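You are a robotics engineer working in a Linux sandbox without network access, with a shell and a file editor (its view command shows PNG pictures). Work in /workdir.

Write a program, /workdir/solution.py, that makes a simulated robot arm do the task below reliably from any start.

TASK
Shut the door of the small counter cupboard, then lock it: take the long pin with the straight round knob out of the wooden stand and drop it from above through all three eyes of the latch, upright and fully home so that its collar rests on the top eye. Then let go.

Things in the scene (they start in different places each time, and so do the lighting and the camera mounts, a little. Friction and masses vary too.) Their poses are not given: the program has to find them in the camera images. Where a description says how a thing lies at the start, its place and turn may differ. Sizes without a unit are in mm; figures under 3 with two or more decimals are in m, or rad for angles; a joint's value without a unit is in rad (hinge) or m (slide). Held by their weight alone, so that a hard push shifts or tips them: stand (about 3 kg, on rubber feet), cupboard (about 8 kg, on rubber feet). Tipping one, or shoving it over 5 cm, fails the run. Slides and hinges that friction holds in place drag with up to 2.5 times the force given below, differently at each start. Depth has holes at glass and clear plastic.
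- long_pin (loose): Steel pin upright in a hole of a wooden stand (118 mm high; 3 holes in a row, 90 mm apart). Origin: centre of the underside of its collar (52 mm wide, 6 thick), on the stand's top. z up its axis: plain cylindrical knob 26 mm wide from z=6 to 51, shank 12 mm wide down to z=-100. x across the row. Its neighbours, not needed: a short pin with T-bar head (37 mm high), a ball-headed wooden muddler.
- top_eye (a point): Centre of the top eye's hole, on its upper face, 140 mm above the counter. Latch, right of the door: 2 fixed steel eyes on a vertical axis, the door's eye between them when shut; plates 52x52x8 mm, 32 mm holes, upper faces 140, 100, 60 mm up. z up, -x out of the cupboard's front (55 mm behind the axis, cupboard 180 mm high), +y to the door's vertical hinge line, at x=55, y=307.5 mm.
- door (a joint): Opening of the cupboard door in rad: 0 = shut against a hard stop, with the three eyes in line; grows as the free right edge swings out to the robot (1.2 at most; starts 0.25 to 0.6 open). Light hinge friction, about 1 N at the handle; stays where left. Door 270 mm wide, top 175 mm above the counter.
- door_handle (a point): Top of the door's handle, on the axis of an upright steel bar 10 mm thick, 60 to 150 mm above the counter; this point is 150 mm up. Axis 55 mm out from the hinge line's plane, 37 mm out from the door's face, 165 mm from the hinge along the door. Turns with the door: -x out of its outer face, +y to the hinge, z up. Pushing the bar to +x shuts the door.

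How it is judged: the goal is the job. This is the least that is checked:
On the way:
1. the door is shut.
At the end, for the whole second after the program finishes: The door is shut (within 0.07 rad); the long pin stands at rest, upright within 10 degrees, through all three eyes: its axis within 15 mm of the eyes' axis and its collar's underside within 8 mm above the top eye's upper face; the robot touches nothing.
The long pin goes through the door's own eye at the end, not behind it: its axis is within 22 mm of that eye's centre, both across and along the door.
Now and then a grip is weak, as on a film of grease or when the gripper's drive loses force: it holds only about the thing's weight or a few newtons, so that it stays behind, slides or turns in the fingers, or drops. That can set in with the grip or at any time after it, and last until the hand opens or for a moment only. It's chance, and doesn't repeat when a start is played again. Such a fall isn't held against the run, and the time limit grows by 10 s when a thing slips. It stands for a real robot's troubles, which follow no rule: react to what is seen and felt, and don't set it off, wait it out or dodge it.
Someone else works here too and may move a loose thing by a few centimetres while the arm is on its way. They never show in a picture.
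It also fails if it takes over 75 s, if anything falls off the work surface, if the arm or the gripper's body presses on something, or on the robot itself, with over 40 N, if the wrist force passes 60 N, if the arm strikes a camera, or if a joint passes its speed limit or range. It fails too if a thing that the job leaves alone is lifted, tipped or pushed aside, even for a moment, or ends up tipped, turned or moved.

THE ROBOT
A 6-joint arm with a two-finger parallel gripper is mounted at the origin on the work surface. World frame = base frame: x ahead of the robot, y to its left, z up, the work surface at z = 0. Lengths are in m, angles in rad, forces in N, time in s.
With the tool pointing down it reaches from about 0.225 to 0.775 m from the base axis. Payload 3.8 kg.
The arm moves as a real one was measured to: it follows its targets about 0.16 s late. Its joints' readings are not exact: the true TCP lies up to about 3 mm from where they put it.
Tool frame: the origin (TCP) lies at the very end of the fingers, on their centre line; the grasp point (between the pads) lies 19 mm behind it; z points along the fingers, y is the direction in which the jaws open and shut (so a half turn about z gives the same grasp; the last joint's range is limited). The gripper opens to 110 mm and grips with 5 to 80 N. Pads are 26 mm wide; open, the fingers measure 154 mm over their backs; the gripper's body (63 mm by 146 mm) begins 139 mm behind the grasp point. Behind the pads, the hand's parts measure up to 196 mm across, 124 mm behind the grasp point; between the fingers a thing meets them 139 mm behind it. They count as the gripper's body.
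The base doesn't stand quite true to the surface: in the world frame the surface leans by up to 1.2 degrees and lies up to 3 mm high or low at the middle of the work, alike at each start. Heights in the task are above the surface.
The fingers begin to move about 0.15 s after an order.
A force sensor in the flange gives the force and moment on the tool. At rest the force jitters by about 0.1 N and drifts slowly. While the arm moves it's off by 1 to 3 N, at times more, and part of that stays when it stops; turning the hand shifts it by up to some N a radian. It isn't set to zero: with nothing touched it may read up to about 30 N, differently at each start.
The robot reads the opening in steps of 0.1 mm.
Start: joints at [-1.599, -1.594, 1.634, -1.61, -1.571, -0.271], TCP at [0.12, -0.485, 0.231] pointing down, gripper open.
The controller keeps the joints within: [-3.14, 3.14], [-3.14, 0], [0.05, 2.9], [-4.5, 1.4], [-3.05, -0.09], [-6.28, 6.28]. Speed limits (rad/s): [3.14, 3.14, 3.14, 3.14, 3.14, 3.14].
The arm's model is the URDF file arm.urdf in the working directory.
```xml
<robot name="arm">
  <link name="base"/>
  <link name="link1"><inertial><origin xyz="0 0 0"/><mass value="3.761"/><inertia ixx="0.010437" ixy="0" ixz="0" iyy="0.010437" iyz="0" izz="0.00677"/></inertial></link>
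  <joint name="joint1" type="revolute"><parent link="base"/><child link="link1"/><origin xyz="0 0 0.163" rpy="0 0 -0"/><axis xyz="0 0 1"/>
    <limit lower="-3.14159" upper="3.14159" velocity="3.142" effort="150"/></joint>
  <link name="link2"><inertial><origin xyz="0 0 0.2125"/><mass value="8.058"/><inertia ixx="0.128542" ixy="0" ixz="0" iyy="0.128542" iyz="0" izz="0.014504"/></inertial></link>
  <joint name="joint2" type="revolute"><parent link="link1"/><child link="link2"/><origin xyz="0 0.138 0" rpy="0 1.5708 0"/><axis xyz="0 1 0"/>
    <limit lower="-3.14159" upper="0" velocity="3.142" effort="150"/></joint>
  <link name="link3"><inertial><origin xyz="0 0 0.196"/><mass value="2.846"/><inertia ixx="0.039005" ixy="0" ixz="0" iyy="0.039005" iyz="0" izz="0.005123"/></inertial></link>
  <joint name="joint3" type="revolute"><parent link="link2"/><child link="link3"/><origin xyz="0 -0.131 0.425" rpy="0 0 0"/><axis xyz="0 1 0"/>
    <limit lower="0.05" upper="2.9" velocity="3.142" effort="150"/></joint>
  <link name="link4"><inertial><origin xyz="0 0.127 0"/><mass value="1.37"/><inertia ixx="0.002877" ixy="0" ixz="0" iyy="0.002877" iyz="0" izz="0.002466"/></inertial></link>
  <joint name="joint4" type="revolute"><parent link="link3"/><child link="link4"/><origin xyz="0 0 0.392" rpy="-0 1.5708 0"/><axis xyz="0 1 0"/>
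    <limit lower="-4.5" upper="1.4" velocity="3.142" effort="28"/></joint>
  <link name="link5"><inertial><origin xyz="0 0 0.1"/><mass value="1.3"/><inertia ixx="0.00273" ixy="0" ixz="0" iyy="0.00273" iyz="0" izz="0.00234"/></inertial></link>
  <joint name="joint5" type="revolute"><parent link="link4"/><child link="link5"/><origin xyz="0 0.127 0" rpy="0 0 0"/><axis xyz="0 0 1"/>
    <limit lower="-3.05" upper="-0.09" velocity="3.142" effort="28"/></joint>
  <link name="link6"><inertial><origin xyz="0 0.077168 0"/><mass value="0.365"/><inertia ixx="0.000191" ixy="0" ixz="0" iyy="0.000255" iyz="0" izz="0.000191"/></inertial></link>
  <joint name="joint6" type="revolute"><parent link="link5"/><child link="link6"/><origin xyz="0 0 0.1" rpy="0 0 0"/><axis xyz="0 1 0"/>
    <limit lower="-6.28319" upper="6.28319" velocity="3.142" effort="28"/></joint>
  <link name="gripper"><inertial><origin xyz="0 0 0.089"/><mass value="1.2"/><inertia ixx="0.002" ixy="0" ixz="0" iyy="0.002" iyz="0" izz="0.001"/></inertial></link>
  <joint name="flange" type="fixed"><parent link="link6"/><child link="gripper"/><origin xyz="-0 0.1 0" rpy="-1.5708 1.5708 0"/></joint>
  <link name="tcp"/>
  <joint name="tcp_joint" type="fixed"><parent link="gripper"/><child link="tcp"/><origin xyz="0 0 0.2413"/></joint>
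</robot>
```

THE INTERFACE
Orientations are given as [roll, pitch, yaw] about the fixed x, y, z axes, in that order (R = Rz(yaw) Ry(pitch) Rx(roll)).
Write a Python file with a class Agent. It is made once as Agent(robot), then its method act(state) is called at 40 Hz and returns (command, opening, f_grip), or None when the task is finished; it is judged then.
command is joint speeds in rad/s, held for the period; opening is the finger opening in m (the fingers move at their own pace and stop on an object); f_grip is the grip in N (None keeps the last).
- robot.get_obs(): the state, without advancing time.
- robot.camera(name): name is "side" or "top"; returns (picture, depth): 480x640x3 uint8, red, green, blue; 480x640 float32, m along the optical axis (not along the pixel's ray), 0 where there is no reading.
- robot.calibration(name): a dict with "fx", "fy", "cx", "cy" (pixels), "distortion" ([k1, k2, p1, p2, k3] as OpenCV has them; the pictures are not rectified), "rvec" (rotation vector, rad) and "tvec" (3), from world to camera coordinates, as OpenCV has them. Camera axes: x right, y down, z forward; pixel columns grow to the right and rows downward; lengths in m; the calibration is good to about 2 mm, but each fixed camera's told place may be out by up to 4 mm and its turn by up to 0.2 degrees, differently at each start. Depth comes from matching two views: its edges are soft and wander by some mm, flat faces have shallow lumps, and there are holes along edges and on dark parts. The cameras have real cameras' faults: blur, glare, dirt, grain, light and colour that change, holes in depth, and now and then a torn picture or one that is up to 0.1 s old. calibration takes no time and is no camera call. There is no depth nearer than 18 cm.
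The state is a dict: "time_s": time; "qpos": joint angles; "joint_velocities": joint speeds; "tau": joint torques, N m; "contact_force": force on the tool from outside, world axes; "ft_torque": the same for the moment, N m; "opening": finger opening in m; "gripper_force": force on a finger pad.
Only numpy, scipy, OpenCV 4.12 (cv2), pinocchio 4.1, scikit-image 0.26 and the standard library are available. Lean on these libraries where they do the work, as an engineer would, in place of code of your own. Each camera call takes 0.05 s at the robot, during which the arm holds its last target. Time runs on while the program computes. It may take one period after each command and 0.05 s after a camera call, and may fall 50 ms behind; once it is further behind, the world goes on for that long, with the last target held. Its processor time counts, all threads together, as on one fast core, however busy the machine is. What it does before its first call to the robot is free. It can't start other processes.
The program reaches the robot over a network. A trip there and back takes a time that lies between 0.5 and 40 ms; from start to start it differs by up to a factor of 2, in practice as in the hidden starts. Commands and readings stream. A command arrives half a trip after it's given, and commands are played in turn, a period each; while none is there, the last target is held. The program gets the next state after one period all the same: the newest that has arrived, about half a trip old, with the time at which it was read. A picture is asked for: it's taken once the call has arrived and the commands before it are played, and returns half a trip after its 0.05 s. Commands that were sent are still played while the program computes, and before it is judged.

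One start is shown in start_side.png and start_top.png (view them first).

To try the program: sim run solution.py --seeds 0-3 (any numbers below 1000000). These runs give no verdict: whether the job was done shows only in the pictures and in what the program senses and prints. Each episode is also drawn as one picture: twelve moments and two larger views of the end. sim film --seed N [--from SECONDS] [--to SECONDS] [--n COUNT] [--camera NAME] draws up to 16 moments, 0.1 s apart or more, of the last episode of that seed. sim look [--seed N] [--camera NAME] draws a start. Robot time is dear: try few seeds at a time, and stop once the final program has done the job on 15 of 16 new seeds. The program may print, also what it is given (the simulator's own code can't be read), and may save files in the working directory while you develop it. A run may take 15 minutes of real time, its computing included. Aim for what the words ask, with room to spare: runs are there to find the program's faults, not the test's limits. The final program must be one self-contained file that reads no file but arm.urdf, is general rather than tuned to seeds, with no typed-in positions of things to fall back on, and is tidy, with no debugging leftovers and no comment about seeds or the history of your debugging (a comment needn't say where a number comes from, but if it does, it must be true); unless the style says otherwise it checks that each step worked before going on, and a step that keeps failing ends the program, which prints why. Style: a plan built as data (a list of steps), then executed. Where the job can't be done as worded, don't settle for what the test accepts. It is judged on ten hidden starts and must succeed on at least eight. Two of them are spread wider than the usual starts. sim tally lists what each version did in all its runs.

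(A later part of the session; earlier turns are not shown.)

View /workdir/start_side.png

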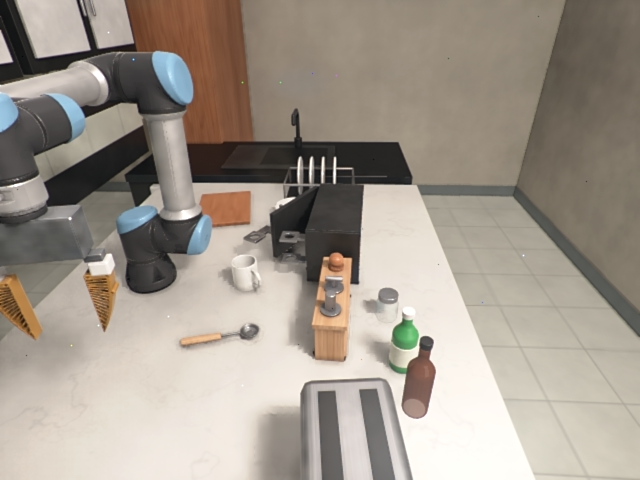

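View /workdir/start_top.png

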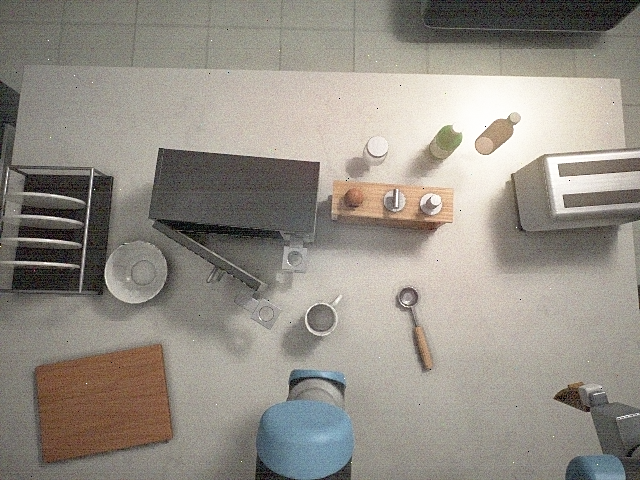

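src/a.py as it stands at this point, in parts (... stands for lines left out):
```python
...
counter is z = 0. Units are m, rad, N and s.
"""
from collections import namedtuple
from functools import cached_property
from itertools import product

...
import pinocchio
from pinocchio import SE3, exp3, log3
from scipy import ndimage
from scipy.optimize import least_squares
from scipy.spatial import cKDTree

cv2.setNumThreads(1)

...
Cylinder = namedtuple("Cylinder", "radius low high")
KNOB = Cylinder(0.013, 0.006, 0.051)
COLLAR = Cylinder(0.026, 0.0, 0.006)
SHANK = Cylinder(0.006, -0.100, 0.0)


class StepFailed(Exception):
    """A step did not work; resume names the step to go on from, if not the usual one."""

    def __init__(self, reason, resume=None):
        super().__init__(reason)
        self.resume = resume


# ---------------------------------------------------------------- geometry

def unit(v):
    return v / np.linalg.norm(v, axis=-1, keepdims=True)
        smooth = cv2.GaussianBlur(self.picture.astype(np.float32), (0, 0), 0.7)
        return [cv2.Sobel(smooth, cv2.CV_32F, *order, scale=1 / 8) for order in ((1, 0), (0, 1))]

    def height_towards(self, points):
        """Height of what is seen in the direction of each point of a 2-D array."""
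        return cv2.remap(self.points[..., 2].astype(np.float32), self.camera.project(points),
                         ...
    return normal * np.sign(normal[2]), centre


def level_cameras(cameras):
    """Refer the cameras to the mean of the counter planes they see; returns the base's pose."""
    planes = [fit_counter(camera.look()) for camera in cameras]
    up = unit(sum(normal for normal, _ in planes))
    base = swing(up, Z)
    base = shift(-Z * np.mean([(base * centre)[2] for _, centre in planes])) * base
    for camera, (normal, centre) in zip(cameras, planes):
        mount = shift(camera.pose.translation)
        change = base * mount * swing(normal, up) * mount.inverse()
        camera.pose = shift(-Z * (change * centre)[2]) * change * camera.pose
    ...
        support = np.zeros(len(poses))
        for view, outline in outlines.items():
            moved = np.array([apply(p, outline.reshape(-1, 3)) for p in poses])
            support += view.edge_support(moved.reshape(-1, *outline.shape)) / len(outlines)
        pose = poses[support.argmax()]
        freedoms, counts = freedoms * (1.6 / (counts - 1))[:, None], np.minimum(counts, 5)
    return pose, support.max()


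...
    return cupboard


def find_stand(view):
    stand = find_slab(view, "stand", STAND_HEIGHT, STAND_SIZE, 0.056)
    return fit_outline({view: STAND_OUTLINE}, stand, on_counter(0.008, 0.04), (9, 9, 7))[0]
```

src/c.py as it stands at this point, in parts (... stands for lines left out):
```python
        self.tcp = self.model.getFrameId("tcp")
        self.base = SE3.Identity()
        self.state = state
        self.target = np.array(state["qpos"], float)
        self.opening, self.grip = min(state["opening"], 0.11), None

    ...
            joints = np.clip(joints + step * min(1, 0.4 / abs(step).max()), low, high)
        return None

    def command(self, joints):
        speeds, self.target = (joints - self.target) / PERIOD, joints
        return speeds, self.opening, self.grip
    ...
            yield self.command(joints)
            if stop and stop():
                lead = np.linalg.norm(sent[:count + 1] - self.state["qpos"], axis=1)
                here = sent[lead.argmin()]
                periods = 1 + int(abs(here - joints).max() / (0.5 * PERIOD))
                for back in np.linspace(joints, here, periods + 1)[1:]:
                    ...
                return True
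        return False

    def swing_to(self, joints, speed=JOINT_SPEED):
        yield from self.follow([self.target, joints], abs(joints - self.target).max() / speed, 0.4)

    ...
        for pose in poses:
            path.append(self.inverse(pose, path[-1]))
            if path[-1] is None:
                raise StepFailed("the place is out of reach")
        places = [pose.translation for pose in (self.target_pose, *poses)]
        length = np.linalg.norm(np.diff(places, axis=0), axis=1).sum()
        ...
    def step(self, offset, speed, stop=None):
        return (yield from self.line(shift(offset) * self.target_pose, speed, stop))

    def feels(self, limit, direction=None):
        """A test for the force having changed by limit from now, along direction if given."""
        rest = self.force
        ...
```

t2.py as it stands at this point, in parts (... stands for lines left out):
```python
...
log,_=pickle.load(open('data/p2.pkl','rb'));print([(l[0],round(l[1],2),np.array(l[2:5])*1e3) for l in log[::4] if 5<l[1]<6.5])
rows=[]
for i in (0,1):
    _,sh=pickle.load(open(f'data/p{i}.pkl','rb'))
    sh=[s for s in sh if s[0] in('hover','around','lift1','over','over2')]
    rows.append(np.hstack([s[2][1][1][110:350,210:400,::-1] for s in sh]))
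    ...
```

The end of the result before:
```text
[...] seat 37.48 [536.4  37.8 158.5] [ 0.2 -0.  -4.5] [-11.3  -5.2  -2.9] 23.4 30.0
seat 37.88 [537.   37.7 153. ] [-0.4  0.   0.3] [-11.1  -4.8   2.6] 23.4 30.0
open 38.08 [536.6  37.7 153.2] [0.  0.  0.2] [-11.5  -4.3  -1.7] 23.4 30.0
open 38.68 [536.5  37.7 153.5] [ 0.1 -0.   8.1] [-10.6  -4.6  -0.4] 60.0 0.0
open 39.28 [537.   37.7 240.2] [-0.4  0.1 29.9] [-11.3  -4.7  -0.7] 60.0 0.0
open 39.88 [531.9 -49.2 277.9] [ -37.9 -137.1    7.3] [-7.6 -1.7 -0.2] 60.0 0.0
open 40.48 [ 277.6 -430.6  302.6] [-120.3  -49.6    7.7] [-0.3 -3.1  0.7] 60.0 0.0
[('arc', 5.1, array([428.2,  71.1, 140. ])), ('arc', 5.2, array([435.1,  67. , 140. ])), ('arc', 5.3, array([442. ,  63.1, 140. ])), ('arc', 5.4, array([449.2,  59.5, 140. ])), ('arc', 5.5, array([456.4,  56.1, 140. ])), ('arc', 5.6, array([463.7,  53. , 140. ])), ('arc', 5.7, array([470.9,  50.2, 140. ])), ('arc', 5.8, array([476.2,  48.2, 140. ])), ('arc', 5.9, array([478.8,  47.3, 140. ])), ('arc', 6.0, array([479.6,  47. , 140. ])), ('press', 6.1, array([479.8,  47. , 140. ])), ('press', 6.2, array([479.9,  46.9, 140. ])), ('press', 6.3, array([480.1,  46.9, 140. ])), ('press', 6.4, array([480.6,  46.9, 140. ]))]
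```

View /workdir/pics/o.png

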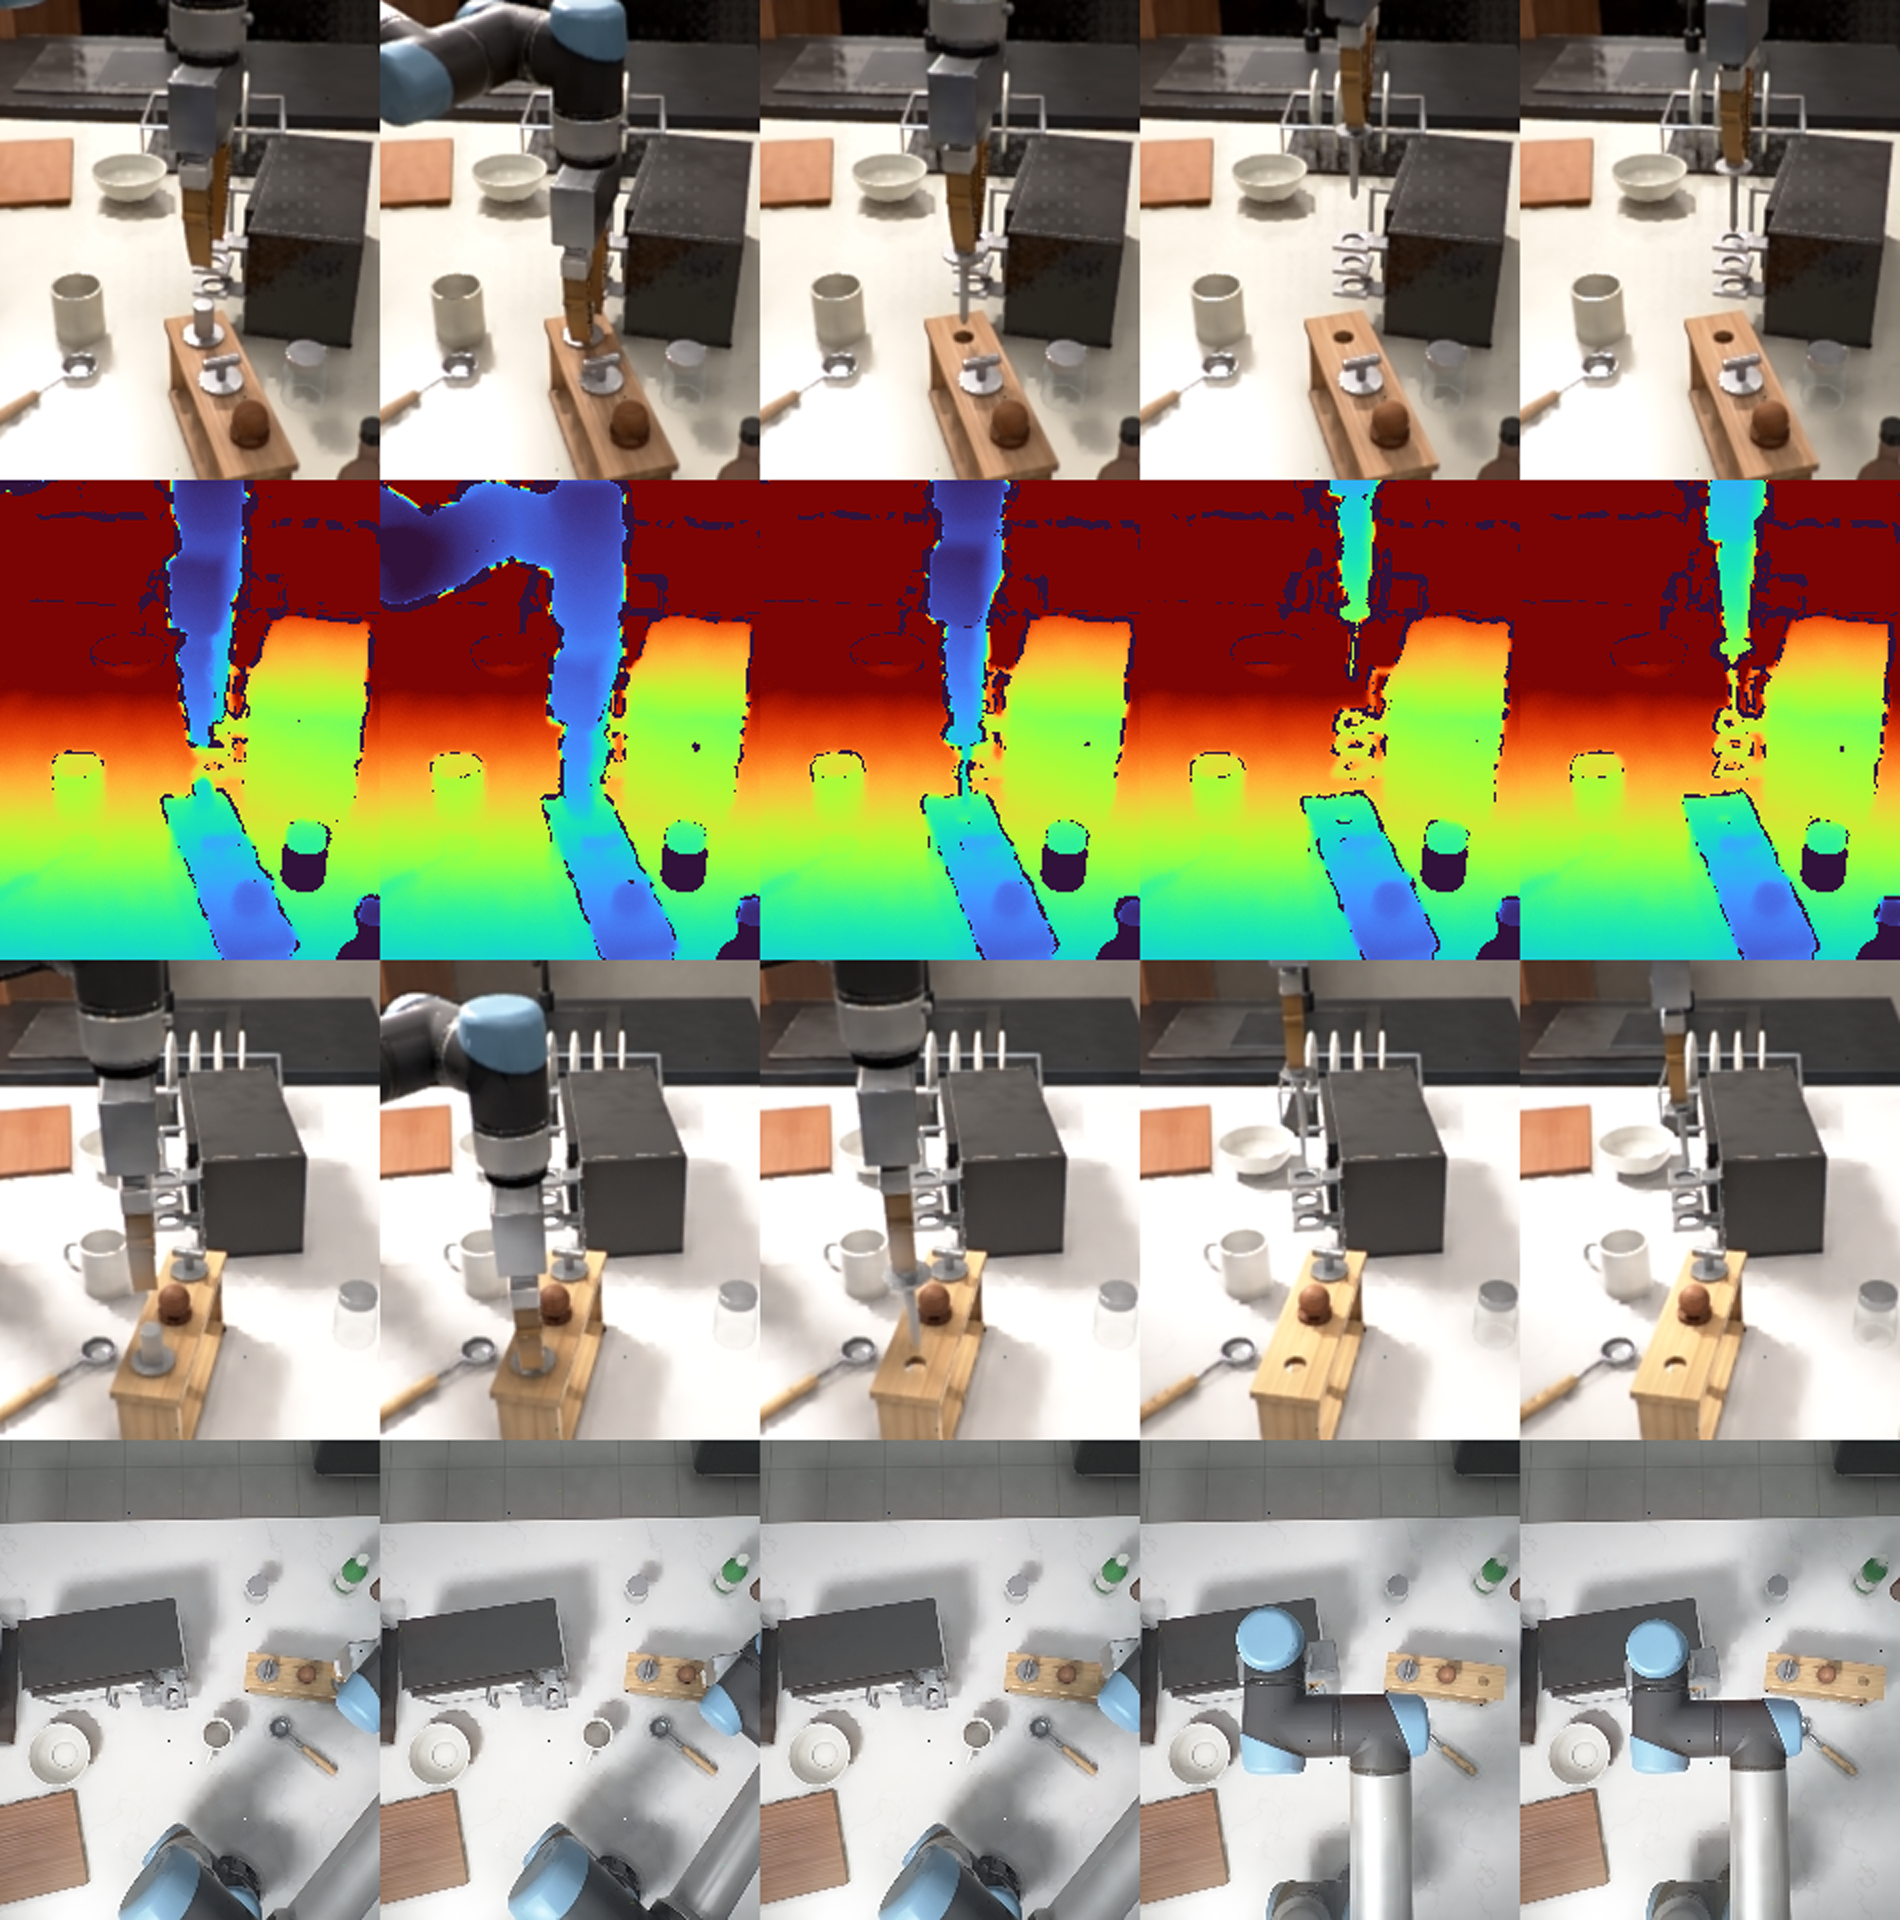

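```bash
cd /workdir; python3 - <<'E'
s=open('src/a.py').read()
s=s.replace("from scipy.spatial import cKDTree\n","")
s=s.replace('''SHANK = Cylinder(0.006, -0.100, 0.0)
''','''SHANK = Cylinder(0.006, -0.100, 0.0)

PAD_SETBACK = 0.019         # grasp point, behind the fingertips
PAD_HALF_WIDTH = 0.013
HOLD_HEIGHT = 0.033         # grasp point, up the pin
READY_OPENING = 0.060
GRIP_FORCE = 50.0
PUSH_RADIUS = 0.222         # on the door's face, between its handle and its eye
PUSH_HEIGHT = 0.140
SHUT_ANGLE = 0.025
TRAVEL_HEIGHT = 0.26        # of the empty fingertips
CARRY_HEIGHT = 0.33         # of the fingertips, with the pin below them
''')
s=s.replace('''def level_cameras(cameras):''','def level_cameras(views):').replace("[fit_counter(camera.look()) for camera in cameras]","[fit_counter(view) for view in views]").replace("    for camera, (normal, centre) in zip(cameras, planes):\n","    for view, (normal, centre) in zip(views, planes):\n        camera = view.camera\n")
s=s.replace('''    def height_towards(''','''    def renewed(self):
        """The same pictures, under the camera's present pose."""
        return View(self.camera, self.picture, self.depth)

    def depth_towards(self, points):
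        """How far behind each point the surface seen in its direction lies."""
        seen = cv2.remap(self.depth, self.camera.project(points[None]), None,
                         cv2.INTER_NEAREST, borderValue=np.nan)[0]
        return seen - apply(self.camera.pose.inverse(), points)[:, 2]

    def height_towards(''')
s=s.replace("support += view.edge_support(moved.reshape(-1, *outline.shape)) / len(outlines)","support += view.edge_support(moved.reshape(-1, *outline.shape)) * len(outline)")
s=s.replace("    return pose, support.max()","    return pose, support.max() / sum(map(len, outlines.values()))")
s=s.replace('''def find_stand(view)''','''def align_cameras(top, side):
    """Shift both cameras to agree on the latch's place, trusting the top one more."""
    from_top = find_cupboard(top)
    from_side, _ = fit_outline({side: CUPBOARD_OUTLINE}, from_top,
                               on_counter(0.014, 0)[:2], (13, 13))
    gap = from_side.translation - from_top.translation
    top.camera.pose = shift(gap / 3) * top.camera.pose
    side.camera.pose = shift(-gap * 2 / 3) * side.camera.pose


def find_stand(view)''')
open('src/a.py','w').write(s)
s=open('src/c.py').read()
s=s.replace("here = sent[lead.argmin()]","here = sent[max(lead.argmin() - 1, 0)]")
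a=s.index("    def swing_to");b=s.index("    def trace")
s=s[:a]+'''    def swing_to(self, joints, speed=JOINT_SPEED, stop=None):
        """Move in joint space, without letting the tool sag on the way."""
        path = np.linspace(self.target, joints, 25)
        poses = [self.forward(knot) for knot in path]
        heights = np.linspace(poses[0].translation[2], poses[-1].translation[2], len(path))
        for knot, pose, height in zip(path, poses, heights):
            raised = self.inverse(shift(max(height - pose.translation[2], 0) * Z) * pose, knot)
            if raised is not None:
                knot[:] = raised
        return (yield from self.follow(path, abs(joints - self.target).max() / speed, 0.4, stop))

'''+s[b:]
s=s.replace('''    def command(''','''    def posture(self, pose):
        """Elbow-up joint angles for a tool pose, with the least roll from now, or None."""
        x, y, _ = pose.translation
        joints = np.array([np.arctan2(y, x), *self.home[1:5], self.target[5]])
        now = self.forward(joints)
        joints[5] += log3((swing(axis_of(now), axis_of(pose)) * now).actInv(pose).rotation)[2]
        return self.inverse(pose, joints)

    def skeleton(self, joints):
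        """The places of the six joints."""
        self.forward(joints)
        return np.array([self.base * self.data.oMi[i].translation for i in range(1, 7)])

    def command(''')
s=s.replace('''self.target = np.array(state''','''self.home = self.target = np.array(state''')
s=s.replace('''    def feels(''','''    def rise(self, height, speed, stop=None):
        climb = height - self.target_pose.translation[2]
        return climb > 0.002 and (yield from self.step(climb * Z, speed, stop))

    def feels(''')
open('src/c.py','w').write(s)
E
cat > src/b.py <<'E'

def pin_outlines(views, pin, below=np.inf):
    """Per view, the pin's visible edges up to a height, in the pin's frame."""
    outlines = {}
    for view in views:
        lens = unit(pin.actInv(view.camera.pose.translation))
        sideways = unit(np.cross(Z, lens))
        pieces = [segments([side * part.radius * sideways + z * Z for z in (part.low, part.high)])
                  for part in (KNOB, SHANK) for side in (-1, 1)]
        pieces += [circle(KNOB.high, KNOB.radius), circle(COLLAR.high, COLLAR.radius),
                   circle(COLLAR.low, COLLAR.radius), circle(SHANK.low, SHANK.radius)]
        pieces = np.concatenate(pieces)
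        middles = pieces.mean(1)
        sight = middles[:, None] + np.arange(0.002, 0.1, 0.002)[:, None] * lens
        hidden = ((pin_distance(sight).min(1) < -0.0008) | (middles[:, 2] > below)
                  | (view.depth_towards(apply(pin, middles)) < -0.03))
        if np.sum(~hidden) >= 10:
            outlines[view] = pieces[~hidden]
    if not outlines:
        raise StepFailed("the pin is hidden from the cameras")
    return outlines


def long_pin_hole(view):
    """Which of the stand's holes has the tall, slim head in it."""
    stand = find_stand(view)

    def likeness(hole):
        height, section = head_shape(view, stand * np.array([0, hole, STAND_HEIGHT]))
        return height - 10 * section

    return max(STAND_HOLES, key=likeness)


def seated_pin(view, seat):
    """The pin's pose if it stands with its collar on the hole at seat, else None."""
    if not -0.008 < head_shape(view, seat)[0] - KNOB.high < 0.005:
        return None
    local = view.cloud - seat
    crown = local[(np.hypot(local[:, 0], local[:, 1]) < 0.03) & (local[:, 2] > 0.038)]
    pin = shift(seat + crown.mean(0) * [1, 1, 0])
    return fit_outline(pin_outlines([view], pin), pin, on_counter(0.004, 0)[:2], (9, 9))[0]


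def fit_pin_to_points(points, guess):
    def moved(move):
        return guess * shift(move[:3]) * turn([*move[3:], 0])

    fit = least_squares(lambda move: pin_distance(apply(moved(move).inverse(), points)),
                        np.zeros(5), x_scale=[0.01, 0.01, 0.01, 0.2, 0.2],
                        loss="cauchy", f_scale=0.003, max_nfev=25)
    return moved(fit.x), fit.cost


def arrivals(view, before):
    """Mask of what has come to stand on the counter since an earlier view."""
    heights = view.points[..., 2]
    mask = (view.depth < before.depth - 0.006) & (heights > 0.004) & (heights < 0.25)
    return ndimage.binary_opening(mask)


def fallen_pin(views, before):
    """The pin's pose among the things that are new since the earlier views, or None."""
    top, side = views
    new, beside = arrivals(top, before[0]), side.points[arrivals(side, before[1])]
    labels, _ = ndimage.label(ndimage.binary_dilation(new, iterations=2))
    areas = np.bincount(labels[new], minlength=1)
    best, best_support = None, 0.3
    for label in np.flatnonzero((areas > 120) & (areas < 1500)):
        points = top.points[new & (labels == label)]
        centre, length = points.mean(0), np.linalg.eigh(np.cov(points.T))[1][:, 2]
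        points = np.vstack([points, beside[np.linalg.norm(beside - centre, axis=1) < 0.05]])
        guesses = [shift(centre - along * axis) * swing(Z, axis)
                   for axis, along in product((length, -length, Z), (-0.015, 0.015))]
        pin, _ = min((fit_pin_to_points(points, guess) for guess in guesses), key=lambda f: f[1])
        if np.mean(abs(pin_distance(apply(pin.inverse(), points))) < 0.006) < 0.55:
            continue
        for reach, rows in product((0.005, 0.002), ([0, 2, 4], [1, 2, 3])):
            freedoms = reach * np.diag([1, 1, 1, 25, 25, 0])[rows]
            pin, support = fit_outline(pin_outlines(views, pin), pin, freedoms, (5, 5, 9))
        if support > best_support:
            best, best_support = pin, support
    return best


def pin_in_hand(views, before, tool, expected):
    """The pin's pose in the tool's frame: as expected, unless it is clearly seen elsewhere."""
    silhouettes = []
    for view, old in zip(views, before):
        new = ~(view.depth > old.depth - 0.03) & np.isfinite(old.depth)
        picture = cv2.GaussianBlur(np.uint8(new) * 120, (0, 0), 1.0)
        silhouettes.append(View(view.camera, np.dstack([picture] * 3), view.depth))
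    # Between the pads the pin can only slide in their plane and turn about their normal.
    along = axis_of(expected)
    pivot = SE3(np.c_[np.cross(Y, along), Y, along], expected * (HOLD_HEIGHT * Z))
    offset = pivot.actInv(expected)
    outlines = pin_outlines([*views, *silhouettes], tool * expected, below=COLLAR.high + 0.001)
    outlines = {view: apply(offset, outline) for view, outline in outlines.items()}
    near, wide = (np.diag([x, 0, z, 0, tilt, 0])[[0, 2, 4]]
                  for x, z, tilt in ((0.002, 0.003, 0.01), (0.006, 0.020, 0.3)))
    _, usual_support = fit_outline(outlines, tool * pivot, near, (5, 5, 5))
    seen, support = fit_outline(outlines, tool * pivot * shift(-0.012 * Z), wide, (5, 11, 21))
    return tool.actInv(seen * offset) if support > usual_support + 0.05 else expected


def has_moved(views, before, belongs, tool):
    """Whether the depth of a thing has changed; belongs tests points for being part of it."""
    changed = 0
    for view, old in zip(views, before):
        mask = cv2.morphologyEx(np.uint8(abs(view.depth - old.depth) > 0.008), cv2.MORPH_OPEN,
                                np.ones((3, 3), np.uint8)) > 0
        gone = old.points[mask & (view.depth > old.depth)]
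        come = view.points[mask & (view.depth < old.depth)]
        # The hand and its soft edges account for new points that are seen in its direction.
        lens = view.camera.pose.translation
        hand = unit(apply(tool, hand_points(READY_OPENING)[::5]) - lens)
        come = come[belongs(come)]
        apart = (unit(come - lens) @ hand.T).max(1) < np.cos(0.03)
        changed += belongs(gone).sum() + apart.sum()
    return changed > 60


# ---------------------------------------------------------------- room for the hand

POINT_DOWN = turn(np.pi * Y)


def hand_points(opening):
    """Points on the hand's surface, in the tool's frame."""
    sections = []
    for back in np.arange(0, 0.16, 0.01):
        half_width = np.interp(back, [0.09, 0.12], [PAD_HALF_WIDTH, 0.02])
        thickness = np.interp(back, [0, 0.04, 0.09, 0.14], [0.006, 0.022, 0.040, 0.043])
        sections += [rectangle([0, side * (opening + thickness) / 2, -back],
                               (2 * half_width, thickness)) for side in (-1, 1)]
    sections += [rectangle(-back * Z, (0.063, 0.146))[::2] for back in np.arange(0.158, 0.24, 0.02)]
    sections += [circle(-back, 0.045)[::3] for back in np.arange(0.24, 0.34, 0.02)]
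    return np.concatenate(sections)[:, 0]


class Terrain:
    """Height map of everything but the pin."""

    CELL = 0.004
    CORNER = np.array([-0.2, -1.0])
    SHAPE = (325, 500)
    AMPLE = 0.02

    def __init__(self, view, pin):
        hidden = np.zeros(view.depth.shape, np.uint8)
        for part in (KNOB, COLLAR, SHANK):
            rims = np.concatenate([circle(z, part.radius + 0.008)[:, 0]
                                   for z in (part.low - 0.008, part.high + 0.008)])
            pixels = view.camera.project(apply(pin, rims)).round().astype(np.int32)
            cv2.fillConvexPoly(hidden, cv2.convexHull(pixels), 1)
        heights = view.points[..., 2]
        points = view.points[(hidden == 0) & (heights > 0.008) & (heights < 0.24)]
        tops = np.zeros(self.SHAPE, np.float32)
        np.maximum.at(tops, self.cells(points), points[:, 2])
        spreads = np.arange(1, round(self.AMPLE / self.CELL) + 1)
        discs = [cv2.getStructuringElement(cv2.MORPH_ELLIPSE, (2 * n + 1,) * 2) for n in spreads]
        self.margins = spreads * self.CELL
        self.grown = np.dstack([cv2.dilate(tops, disc) for disc in discs])

    def cells(self, points):
        cells = ((points[:, :2] - self.CORNER) / self.CELL).astype(int)
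        return tuple(cells.clip(0, np.array(self.SHAPE) - 1).T)

    def clearance(self, points):
        """About how far the points keep from everything, up to AMPLE."""
        above = (points[:, 2:] - self.grown[self.cells(points)]).min(0)
        return np.minimum(above, self.margins).max()


def arm_fits(arm, terrain, tool):
    """Whether the arm reaches a pose with its wrist clear of things and of itself."""
    joints = arm.posture(tool)
    if joints is None or abs(np.sin(joints[4])) < 0.35 or joints[2] < 0.35:
        return False
    base, shoulder, elbow, *wrist = arm.skeleton(joints)
    wrist = segments(np.array([*wrist, tool * (-0.28 * Z)]), 0.03)[:, 0]
    ball = 0.06 * unit(grid(*[np.linspace(-1, 1, 4)] * 3).reshape(-1, 3))
    hand = apply(tool, hand_points(READY_OPENING)[::5])
    column = segments(np.array([base * [1, 1, 0], base, shoulder, shoulder + elbow - base]), 0.02)
    forearm = segments(np.array([elbow, wrist[0]]), 0.02)
    return (terrain.clearance((wrist[:, None] + ball).reshape(-1, 3)) > 0.015
            and cdist(wrist, column[:, 0]).min() > 0.15
            and cdist(hand, np.vstack([column[:, 0], forearm[:, 0]])).min() > 0.085)


def best_option(arm, terrain, options):
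    """Of (cost, tool poses, result) options, the result of the cheapest that has room, or None."""
    hand = hand_points(READY_OPENING)
    ranked = []
    for cost, poses, result in options:
        room = min(terrain.clearance(apply(pose, hand)) for pose in poses)
        if room > 0.003:
            ranked.append((cost + 0.004 / room, poses, result))
    for _, poses, result in sorted(ranked, key=lambda option: option[0]):
        if all(arm_fits(arm, terrain, pose) for pose in poses):
            return result
    return None


def at_height(pose, height):
    return shift((height - pose.translation[2]) * Z) * pose


def backed_off(tool):
    return tool * shift(-0.065 * Z)


def choose_grasp(arm, terrain, pin, cupboard):
    """A tool pose on the knob, as nearly in line with the pin as there is room for."""
    axis = axis_of(pin)
    jaws = cupboard.rotation[:, 1] if axis[2] > 0.95 else np.cross(Z, axis)
    across = unit(np.cross(jaws, axis))
    knob = SE3(np.c_[across, np.cross(axis, across), axis], pin * (HOLD_HEIGHT * Z))
    options = []
    for roll, lean, short in product(np.radians(range(-180, 180, 15)),
                                     np.radians(range(0, 71, 10)), (0, 0.005, 0.010)):
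        tool = knob * turn(roll * Z) * turn(lean * Y) * POINT_DOWN
        tool = tool * shift((PAD_SETBACK - short) * Z)
        slant = angle_between(axis_of(tool), -Z)
        if slant < 0.95:
            if tool.rotation[1, 1] < 0:
                tool = tool * turn(np.pi * Z)
            cost = lean + slant ** 2 + 0.5 * abs(np.sin(roll)) + 50 * short
            options.append((cost, (tool, backed_off(tool), at_height(tool, CARRY_HEIGHT)), tool))
    tool = best_option(arm, terrain, options)
    if tool is None:
        raise StepFailed("the pin lies where the hand has no room to grip it")
    return tool


def choose_seat(arm, terrain, held, cupboard):
    """The pin's pose when home in the latch, turned about its axis to suit the hand."""
    options = []
    jaws = held.rotation[1]
    for roll in np.radians(range(-180, 180, 15)):
        seat = cupboard * shift(EYE_HEIGHT * Z) * turn((roll + np.arctan2(jaws[0], jaws[1])) * Z)
        tool = seat * held.inverse()
        travel = np.linalg.norm(log3(arm.target_pose.actInv(tool).rotation))
        options.append((abs(np.sin(roll)) + 0.2 * travel,
                        (tool, at_height(tool, CARRY_HEIGHT)), seat))
    seat = best_option(arm, terrain, options)
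    if seat is None:
        raise StepFailed("the hand has no room at the latch")
    return seat

E
sed -i 's/^from scipy.optimize import least_squares/&\nfrom scipy.spatial.distance import cdist/; s/^from functools import cached_property/from functools import cache, cached_property/' src/a.py
sed -i 's/^def hand_points/@cache\n&/' src/b.py
cat > src/d.py <<'E'

# ---------------------------------------------------------------- the job

class Job:
    """The plan's actions and checks, and what they know of the scene."""

    # Where to aim, from the eyes' axis, after the pin has been stopped 0, 1, 2... times.
    AIMS = 0.007 * np.array([0 * X, 0 * X, Y, -Y, X, -X])

    def __init__(self, robot):
        self.cameras = [Camera(robot, "top"), Camera(robot, "side")]
        self.arm = Arm(robot.get_obs())
        self.park = None            # joint angles that leave the cameras a clear view
        self.scene = None           # the latest clear views
        self.tidy_scene = None      # the latest clear views with the pin in its stand
        self.terrain = None
        self.cupboard = self.door = None
        self.hole = self.pin = self.grasp = self.seat = None
        self.held = None            # the pin's pose in the tool's frame
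        self.pin_in_stand = self.pin_home = self.latch_in_doubt = False
        self.stops = 0

    def look(self):
        return [camera.look() for camera in self.cameras]

    def calibrate(self):
        views = self.look()
        self.arm.base = level_cameras(views) * self.arm.base
        align_cameras(*(view.renewed() for view in views))
        self.park = self.arm.posture(at_height(self.arm.target_pose, TRAVEL_HEIGHT))
        yield from self.arm.wait(PERIOD)

    def survey(self):
        """Take the arm out of the way and look at the cupboard."""
        arm = self.arm
        if self.held is None:
            yield from arm.rise(TRAVEL_HEIGHT, 0.25)
            yield from arm.swing_to(self.park)
        else:
            yield from arm.rise(CARRY_HEIGHT, 0.12)
            yield from arm.swing_to(np.array([self.park[0], *arm.target[1:]]), 1.2)
        yield from arm.settle()
        self.scene = self.look()
        self.cupboard = find_cupboard(self.scene[0])
        self.door = door_angle(self.scene[0], self.cupboard)
        self.latch_in_doubt = False

    def check_cupboard_still(self, views=None):
        def belongs(points):
            x, y, z = apply((self.cupboard * shift(ROOF_CENTRE)).inverse(), points).T
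            return ((x > -0.04) & (x < ROOF_SIZE[0] / 2 + 0.03)
                    & (abs(y) < ROOF_SIZE[1] / 2 + 0.04) & (z > 0.1) & (z < ROOF_HEIGHT + 0.005))

        if has_moved(views or self.look(), self.scene, belongs, self.arm.pose):
            self.latch_in_doubt = True
            raise StepFailed("the cupboard has been moved")

    # The door

    def door_is_shut(self):
        return self.door < SHUT_ANGLE

    def before_door(self, angle, gap):
        """The tool's pose with its shut fingers a gap away from the door's face."""
        place = shift([-DOOR_FACE - PAD_HALF_WIDTH - gap, -PUSH_RADIUS, PUSH_HEIGHT])
        return self.cupboard * shift(HINGE) * turn(-angle * Z) * place * POINT_DOWN

    def travel_to(self, tool, speed=Arm.JOINT_SPEED, stop=None):
        joints = self.arm.posture(tool)
        if joints is None:
            raise StepFailed("the place is out of reach")
        yield from self.arm.swing_to(joints, speed, stop)

    def reach_door(self):
        self.arm.opening, self.arm.grip = 0.0, 20.0
        yield from self.travel_to(at_height(self.before_door(self.door, 0.04), TRAVEL_HEIGHT))
        yield from self.arm.line(at_height(self.arm.target_pose, ROOF_HEIGHT + 0.02), 0.2)
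        yield from self.arm.settle()

    def push_door(self):
        """Swing the door round, the last part slowly, until its stop is felt."""
        arm, outwards = self.arm, -self.cupboard.rotation[:, 0]
        if (yield from arm.line(self.before_door(self.door, 0.04), 0.08, arm.feels(8, Z))):
            raise StepFailed("the fingers met something on the way down")
        slow_from = min(self.door, 0.15)
        arc = [self.before_door(angle, 0) for angle in np.linspace(self.door, slow_from, 17)[1:]]
        stopped = arm.feels(14, outwards)
        if not ((yield from arm.line(self.before_door(self.door, 0), 0.06, stopped))
                or (yield from arm.trace(arc, 0.06, stopped))):
            yield from arm.settle()
            yield from arm.line(self.before_door(0, -0.04), 0.015, arm.feels(8, outwards))
        yield from arm.settle()
        yield from arm.step(0.02 * arm.target_pose.rotation[:, 0], 0.08)

    def check_door_shut(self):
        if not self.door_is_shut():
            raise StepFailed(f"the door is {self.door:.2f} rad open", "look at the cupboard")

    # The pin

    def pin_in_latch(self):
        seat = self.cupboard * (EYE_HEIGHT * Z)
        pin = seated_pin(self.scene[0], seat)
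        return pin is not None and np.linalg.norm(pin.translation - seat) < 0.013

    def find_pin(self):
        """Look for the pin: in its stand or, after a slip, wherever it fell."""
        yield from self.survey()
        self.check_door_shut()
        self.pin_home = self.pin_in_latch()
        if self.pin_home:
            return
        top = self.scene[0]
        if self.hole is None:
            self.hole = long_pin_hole(top)
        self.pin = fallen_pin(self.scene, self.tidy_scene) if self.tidy_scene else None
        self.pin_in_stand = False
        if self.pin is None or axis_of(self.pin)[2] > 0.95:
            standing = seated_pin(top, find_stand(top) * np.array([0, self.hole, STAND_HEIGHT]))
            if standing is not None:
                self.pin, self.pin_in_stand = standing, True
        if self.pin is None:
            raise StepFailed("the long pin is not to be seen")
        self.terrain = Terrain(top, self.pin)
        self.grasp = choose_grasp(self.arm, self.terrain, self.pin, self.cupboard)

    def reach_pin(self):
        self.arm.opening = READY_OPENING
        ready = backed_off(self.grasp)
        yield from self.travel_to(at_height(ready, max(TRAVEL_HEIGHT, ready.translation[2])))
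        yield from self.arm.line(ready, 0.2)
        yield from self.arm.settle()

    def check_pin_still(self):
        def belongs(points):
            return pin_distance(apply(self.pin.inverse(), points)) < 0.04

        if has_moved(self.look(), self.scene, belongs, self.arm.pose):
            raise StepFailed("the pin has been moved")

    def knob_missing(self):
        return not -0.007 < self.arm.state["opening"] - 2 * KNOB.radius < 0.003

    def grip_failing(self):
        return self.knob_missing() or self.arm.state["gripper_force"] < GRIP_FORCE / 3

    def let_go(self):
        self.held = None
        yield from self.arm.fingers(READY_OPENING)
        yield from self.arm.line(backed_off(self.arm.target_pose), 0.12)

    def grip_pin(self):
        arm = self.arm
        if (yield from arm.line(self.grasp, 0.045, arm.feels(7, -axis_of(self.grasp)))):
            if np.linalg.norm(arm.target_pose.translation - self.grasp.translation) > 0.008:
                yield from self.let_go()
                raise StepFailed("the fingers met something on the way to the knob")
            yield from arm.step(0.002 * Z, 0.02)
        yield from arm.settle()
        yield from arm.fingers(2 * KNOB.radius + 0.01, 10.0)
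        yield from arm.fingers(0.0, 10.0)
        yield from arm.fingers(0.0, GRIP_FORCE)
        if self.grip_failing():
            yield from self.let_go()
            raise StepFailed("the fingers have no firm hold of the knob")
        # Shutting the jaws has centred the pin between them and laid it along their pads.
        seen = arm.pose.actInv(self.pin)
        axis, knob = axis_of(seen) * [1, 0, 1], (seen * (HOLD_HEIGHT * Z)) * [1, 0, 1]
        self.held = shift(knob) * turn(np.arctan2(axis[0], axis[2]) * Y) * shift(-HOLD_HEIGHT * Z)
        self.stops = 0
        if self.pin_in_stand:
            self.tidy_scene = self.scene

    def check_holding(self):
        if self.knob_missing():
            self.held, self.arm.opening = None, READY_OPENING
            raise StepFailed("the pin has slipped out of the fingers", "find the pin")

    def measure_hold(self, views):
        """Update the pin's pose in the hand; returns how far its tip has strayed."""
        tip = self.held * (SHANK.low * Z)
        self.held = pin_in_hand(views, self.scene, self.arm.pose, self.held)
        return np.linalg.norm(self.held * (SHANK.low * Z) - tip)

    def draw_pin(self):
        """Draw the pin most of the way out of its hole, and put it back if it doesn't follow."""
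        arm = self.arm
        failing = yield from arm.step(0.08 * Z, 0.12, self.grip_failing)
        yield from arm.wait(0.1)
        if failing or self.measure_hold(self.look()) > 0.008:
            self.check_holding()
            yield from arm.line(self.grasp, 0.04, arm.feels(6, Z))
            yield from self.let_go()
            raise StepFailed("the pin is slipping in the fingers")

    def lift_pin(self):
        yield from self.arm.rise(CARRY_HEIGHT, 0.16, self.knob_missing)

    def look_at_latch(self):
        yield from self.survey()
        self.terrain = Terrain(self.scene[0], self.arm.pose * self.held)
        if not self.door_is_shut():
            raise StepFailed("the door has come open again")

    def over_seat(self, height):
        """The tool's pose that holds the pin upright, its collar a height above the top eye."""
        aim = self.AIMS[self.stops % len(self.AIMS)]
        return shift(aim + height * Z) * self.seat * self.held.inverse()

    def carry_pin(self):
        arm = self.arm
        self.seat = choose_seat(arm, self.terrain, self.held, self.cupboard)
        ready = self.over_seat(0.04 - SHANK.low)
        yield from self.travel_to(at_height(ready, CARRY_HEIGHT), 0.9, self.knob_missing)
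        self.check_holding()
        yield from arm.line(ready, 0.12, self.knob_missing)
        yield from arm.wait(0.1)

    def check_aim(self):
        self.check_holding()
        views = self.look()
        self.check_cupboard_still(views)
        self.measure_hold(views)

    def insert_pin(self):
        """Lower the pin until it is felt to rest on something, which should be its collar."""
        arm = self.arm
        self.check_holding()
        rests = arm.feels(7, Z)

        def stop():
            return rests() or self.knob_missing()

        stopped = ((yield from arm.line(self.over_seat(0.015 - SHANK.low), 0.04, stop))
                   or (yield from arm.line(self.over_seat(-0.015), 0.028, stop)))
        yield from arm.settle()
        self.check_holding()
        # A pin that has slid down in the fingers is home early, by at most the knob's length.
        if not stopped or (arm.pose * self.held).translation[2] - EYE_HEIGHT > 0.04:
            self.stops += 1
            self.latch_in_doubt = True
            raise StepFailed("the pin did not go through the eyes")

    def check_locked(self):
        if not self.pin_in_latch():
            raise StepFailed("the pin is not home in the latch", "find the pin")
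        if not self.door_is_shut():
            raise StepFailed("the pin is in the latch, but the door is not shut")


# After a failure the plan goes on from the step named by retry_from, or else repeats the step.
Step = namedtuple("Step", "name action check retry_from skip_if", defaults=(None, None, None))
MAX_FAILURES = 5


def pin_fell_home(job):
    return job.pin_home


def latch_known(job):
    return not job.latch_in_doubt


PLAN = [
    Step("calibrate the cameras", Job.calibrate),
    Step("look at the cupboard", Job.survey),
    Step("reach the door", Job.reach_door, Job.check_cupboard_still,
         retry_from="look at the cupboard"),
    Step("push the door shut", Job.push_door, retry_from="look at the cupboard"),
    Step("find the pin", Job.find_pin),
    Step("reach the pin", Job.reach_pin, Job.check_pin_still,
         retry_from="find the pin", skip_if=pin_fell_home),
    Step("grip the pin", Job.grip_pin, retry_from="find the pin", skip_if=pin_fell_home),
    Step("draw the pin from the stand", Job.draw_pin, retry_from="find the pin",
         skip_if=lambda job: job.pin_home or not job.pin_in_stand),
    Step("lift the pin", Job.lift_pin, Job.check_holding, skip_if=pin_fell_home),
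    Step("look at the latch again", Job.look_at_latch, Job.check_holding, skip_if=latch_known),
    Step("carry the pin over the latch", Job.carry_pin, Job.check_aim,
         retry_from="look at the latch again", skip_if=pin_fell_home),
    Step("lower the pin through the eyes", Job.insert_pin,
         retry_from="look at the latch again", skip_if=pin_fell_home),
    Step("let go", Job.let_go, skip_if=pin_fell_home),
    Step("inspect the lock", Job.survey, Job.check_locked),
]


def execute(plan, job):
    """Run the plan's steps, yielding the robot's commands."""
    names = [step.name for step in plan]
    failures = dict.fromkeys(names, 0)
    index = 0
    while index < len(plan):
        step = plan[index]
        index += 1
        if step.skip_if and step.skip_if(job):
            continue
        try:
            yield from step.action(job)
            if step.check:
                step.check(job)
        except StepFailed as failure:
            failures[step.name] += 1
            print(f"{job.arm.state['time_s']:.1f} s: '{step.name}' failed: {failure}")
            if failures[step.name] == MAX_FAILURES:
                print(f"Giving up: '{step.name}' has failed {MAX_FAILURES} times.")
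                return
            index = names.index(failure.resume or step.retry_from or step.name)
    print("Done: the door is shut and the pin is home in the latch.")


class Agent:
    def __init__(self, robot):
        self.job = Job(robot)
        self.commands = execute(PLAN, self.job)

    def act(self, state):
        self.job.arm.state = state
        return next(self.commands, None)
E
cat src/{a,b,c,d}.py > solution.py
cat > off.py <<'E'
import pickle,time,numpy as np
src=open('solution.py').read().replace("    return changed > 60","    return changed").replace("    return tool.actInv(seen * offset) if","    print('   sup %.2f %.2f'%(usual_support,support),[len(o) for o in outlines.values()],'collar',(tool.actInv(seen*offset).translation-expected.translation)*1e3,'tip',(tool.actInv(seen*offset)*(-.1*Z)-expected*(-.1*Z))*1e3)\n    return tool.actInv(seen * offset) if")
exec(src)
np.set_printoptions(precision=1,suppress=True,linewidth=200)
d0=pickle.load(open('data/s0.pkl','rb'))
class R:
    def calibration(s,n):return d0[n+'_cal']
def mk(sh):
    o=[]
    for n,(p,pic,dep) in zip(('top','side'),sh[2]):
        c=Camera(R(),n);c.pose=SE3(p);o.append(View(c,pic,dep))
    return o
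E
cat > t3.py <<'E'
from off import *
for i in range(3):
    sh={s[0]:s for s in pickle.load(open(f'data/p{i}.pkl','rb'))[1]}
    ref=mk(sh['shut']);cup=find_cupboard(ref[0]);h=long_pin_hole(ref[0]);pin=seated_pin(ref[0],find_stand(ref[0])*np.array([0,h,.118]))
    arm=Arm(d0['st']);t=time.process_time();T=Terrain(ref[0],pin);g=choose_grasp(arm,T,pin,cup);print(i,h,SE3(sh['around'][1]).actInv(g).translation*1e3,log3(SE3(sh['around'][1]).actInv(g).rotation)*57,arm.posture(g),time.process_time()-t)
    held=shift([0,0,.014])*turn(np.pi*Y)
    def bc(points):
        x, y, z = apply((cup * shift(ROOF_CENTRE)).inverse(), points).T
        return ((x > -0.04) & (x < .11)& (abs(y) < .22) & (z > 0.1) & (z < .185))
    for k in sh:
        v=mk(sh[k]);tool=SE3(sh[k][1]);print(' ',k,has_moved(v,ref,bc,tool),has_moved(v,ref,lambda p:pin_distance(apply(pin.inverse(),p))<.04,tool))
        if k in('lift1','over','over2'):
            t=time.process_time();pin_in_hand(v,ref,tool,held);t=time.process_time()-t
            pin_in_hand(v,ref,shift(.012*Z)*tool,held);pin_in_hand(v,ref,tool*turn(.1*Y),held)
    print(t,'end',head_shape(v[0],cup*(.14*Z)),door_angle(v[0],cup))
E
python3 t3.py
```

```text
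0 0.09 [-0.4 -0.3  0.3] [ 0. -0.  0.] [-0.5 -1.4  1.7 -1.9 -1.6 -0.4] 0.42026471500000007
  start 10 0
  shut 0 0
  hover 16 5
  around 14 0
  lift1 0 234
   sup 0.46 0.46 [77, 77] collar [3.6 0.  8.6] tip [ 3.8 -0.   8.6]
   sup 0.41 0.46 [77, 77] collar [ 3.6  0.  20.6] tip [ 3.8 -0.  20.6]
   sup 0.41 0.46 [78, 78] collar [ 1.8 -0.   2.8] tip [-7.8 -0.   2.3]
  lift2 35 274
  over 8 240
   sup 0.46 0.46 [79, 79] collar [ 3.2 -0.  -0.6] tip [ 3.6 -0.  -0.6]
   sup 0.43 0.46 [79, 79] collar [ 3.2 -0.  11.4] tip [ 3.6 -0.  11.4]
   sup 0.42 0.46 [78, 78] collar [ 1.8  0.  -0.3] tip [-7.3 -0.  -0.7]
  over2 15 251
   sup 0.48 0.48 [78, 78] collar [ 2.4  0.  -1.6] tip [ 2.6 -0.  -1.6]
   sup 0.43 0.48 [77, 77] collar [ 1.7  0.  15. ] tip [ 3.6 -0.  15. ]
   sup 0.46 0.48 [78, 78] collar [ 0.8 -0.  -1. ] tip [-8.5 -0.  -1.5]
  end 16 492
0.27845415799999973 end (0.05287970853071344, np.float64(0.0008061162295971261)) 0.004581690028364081
1 -0.09 [ 0.1 -0.6  0.3] [ 0.  -0.   0.1] [-0.8 -1.4  1.7 -1.9 -1.6 -0.9] 0.39070575399999896
  start 44 7
  shut 0 0
  hover 77 0
  around 56 0
  lift1 36 412
   sup 0.37 0.38 [14, 76, 14, 76] collar [-3.1 -0.   7.2] tip [-7.4 -0.   7.1]
   sup 0.30 0.38 [76, 76] collar [-2.8 -0.  19.2] tip [-10.2  -0.   19. ]
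   sup 0.33 0.37 [17, 77, 17, 77] collar [-5.5 -0.   6.9] tip [-19.5  -0.    5.9]
  lift2 72 522
  over 31 537
   sup 0.40 0.43 [13, 79, 13, 79] collar [-0.4  0.   8.8] tip [-10.6  -0.    8.3]
   sup 0.37 0.42 [15, 81, 15, 81] collar [-4.   0.  25.6] tip [-5.3 -0.  25.6]
   sup 0.41 0.45 [79, 79] collar [-11.2  -0.   10.1] tip [-17.3  -0.    9.9]
  over2 23 601
   sup 0.40 0.41 [18, 79, 18, 79] collar [-3.6  0.  18.2] tip [-11.4  -0.   17.9]
   sup 0.36 0.41 [16, 79, 16, 79] collar [-3.6 -0.  30.2] tip [-11.4  -0.   29.9]
   sup 0.38 0.41 [20, 79, 20, 79] collar [-6.7 -0.  17.6] tip [-22.2  -0.   16.4]
  end 85 569
0.37196414499999975 end (0.04856572188703623, np.float64(0.000532389415463966)) 0.0031143286953638667
2 0.0 [ 0.1 -0.4  0.3] [ 0.  -0.   0.2] [-0.9 -1.3  1.6 -1.8 -1.6 -0.8] 0.40133998199999965
  start 1917 28
  shut 0 0
  hover 33 18
  around 18 2
  lift1 20 512
   sup 0.39 0.39 [55, 72, 55, 72] collar [2.2 0.  1. ] tip [3.4 0.  1. ]
   sup 0.36 0.39 [45, 72, 45, 72] collar [ 2.1  0.  13.6] tip [ 4.5 -0.  13.6]
   sup 0.35 0.38 [60, 72, 60, 72] collar [0.6 0.  1.7] tip [-7.2  0.   1.4]
  lift2 12 647
  over 7 691
   sup 0.46 0.46 [77, 77] collar [1.9 0.  4. ] tip [ 3.6 -0.   4. ]
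   sup 0.39 0.46 [77, 77] collar [ 1.9 -0.  16. ] tip [ 3.6 -0.  16. ]
   sup 0.44 0.47 [78, 78] collar [-0.  -0.   3.9] tip [-7.8 -0.   3.6]
  over2 24 707
   sup 0.44 0.44 [77, 77] collar [ 2.3 -0.   1. ] tip [ 5.1 -0.   0.9]
   sup 0.41 0.44 [77, 77] collar [ 2.3 -0.  13. ] tip [ 5.1 -0.  12.9]
   sup 0.41 0.44 [78, 78] collar [1.2 0.  1.5] tip [-6.3 -0.   1.3]
  end 31 722
0.28578917899999823 end (0.014952994160371769, np.float64(1.576260920027107e-05)) 0.005130445221441959
```

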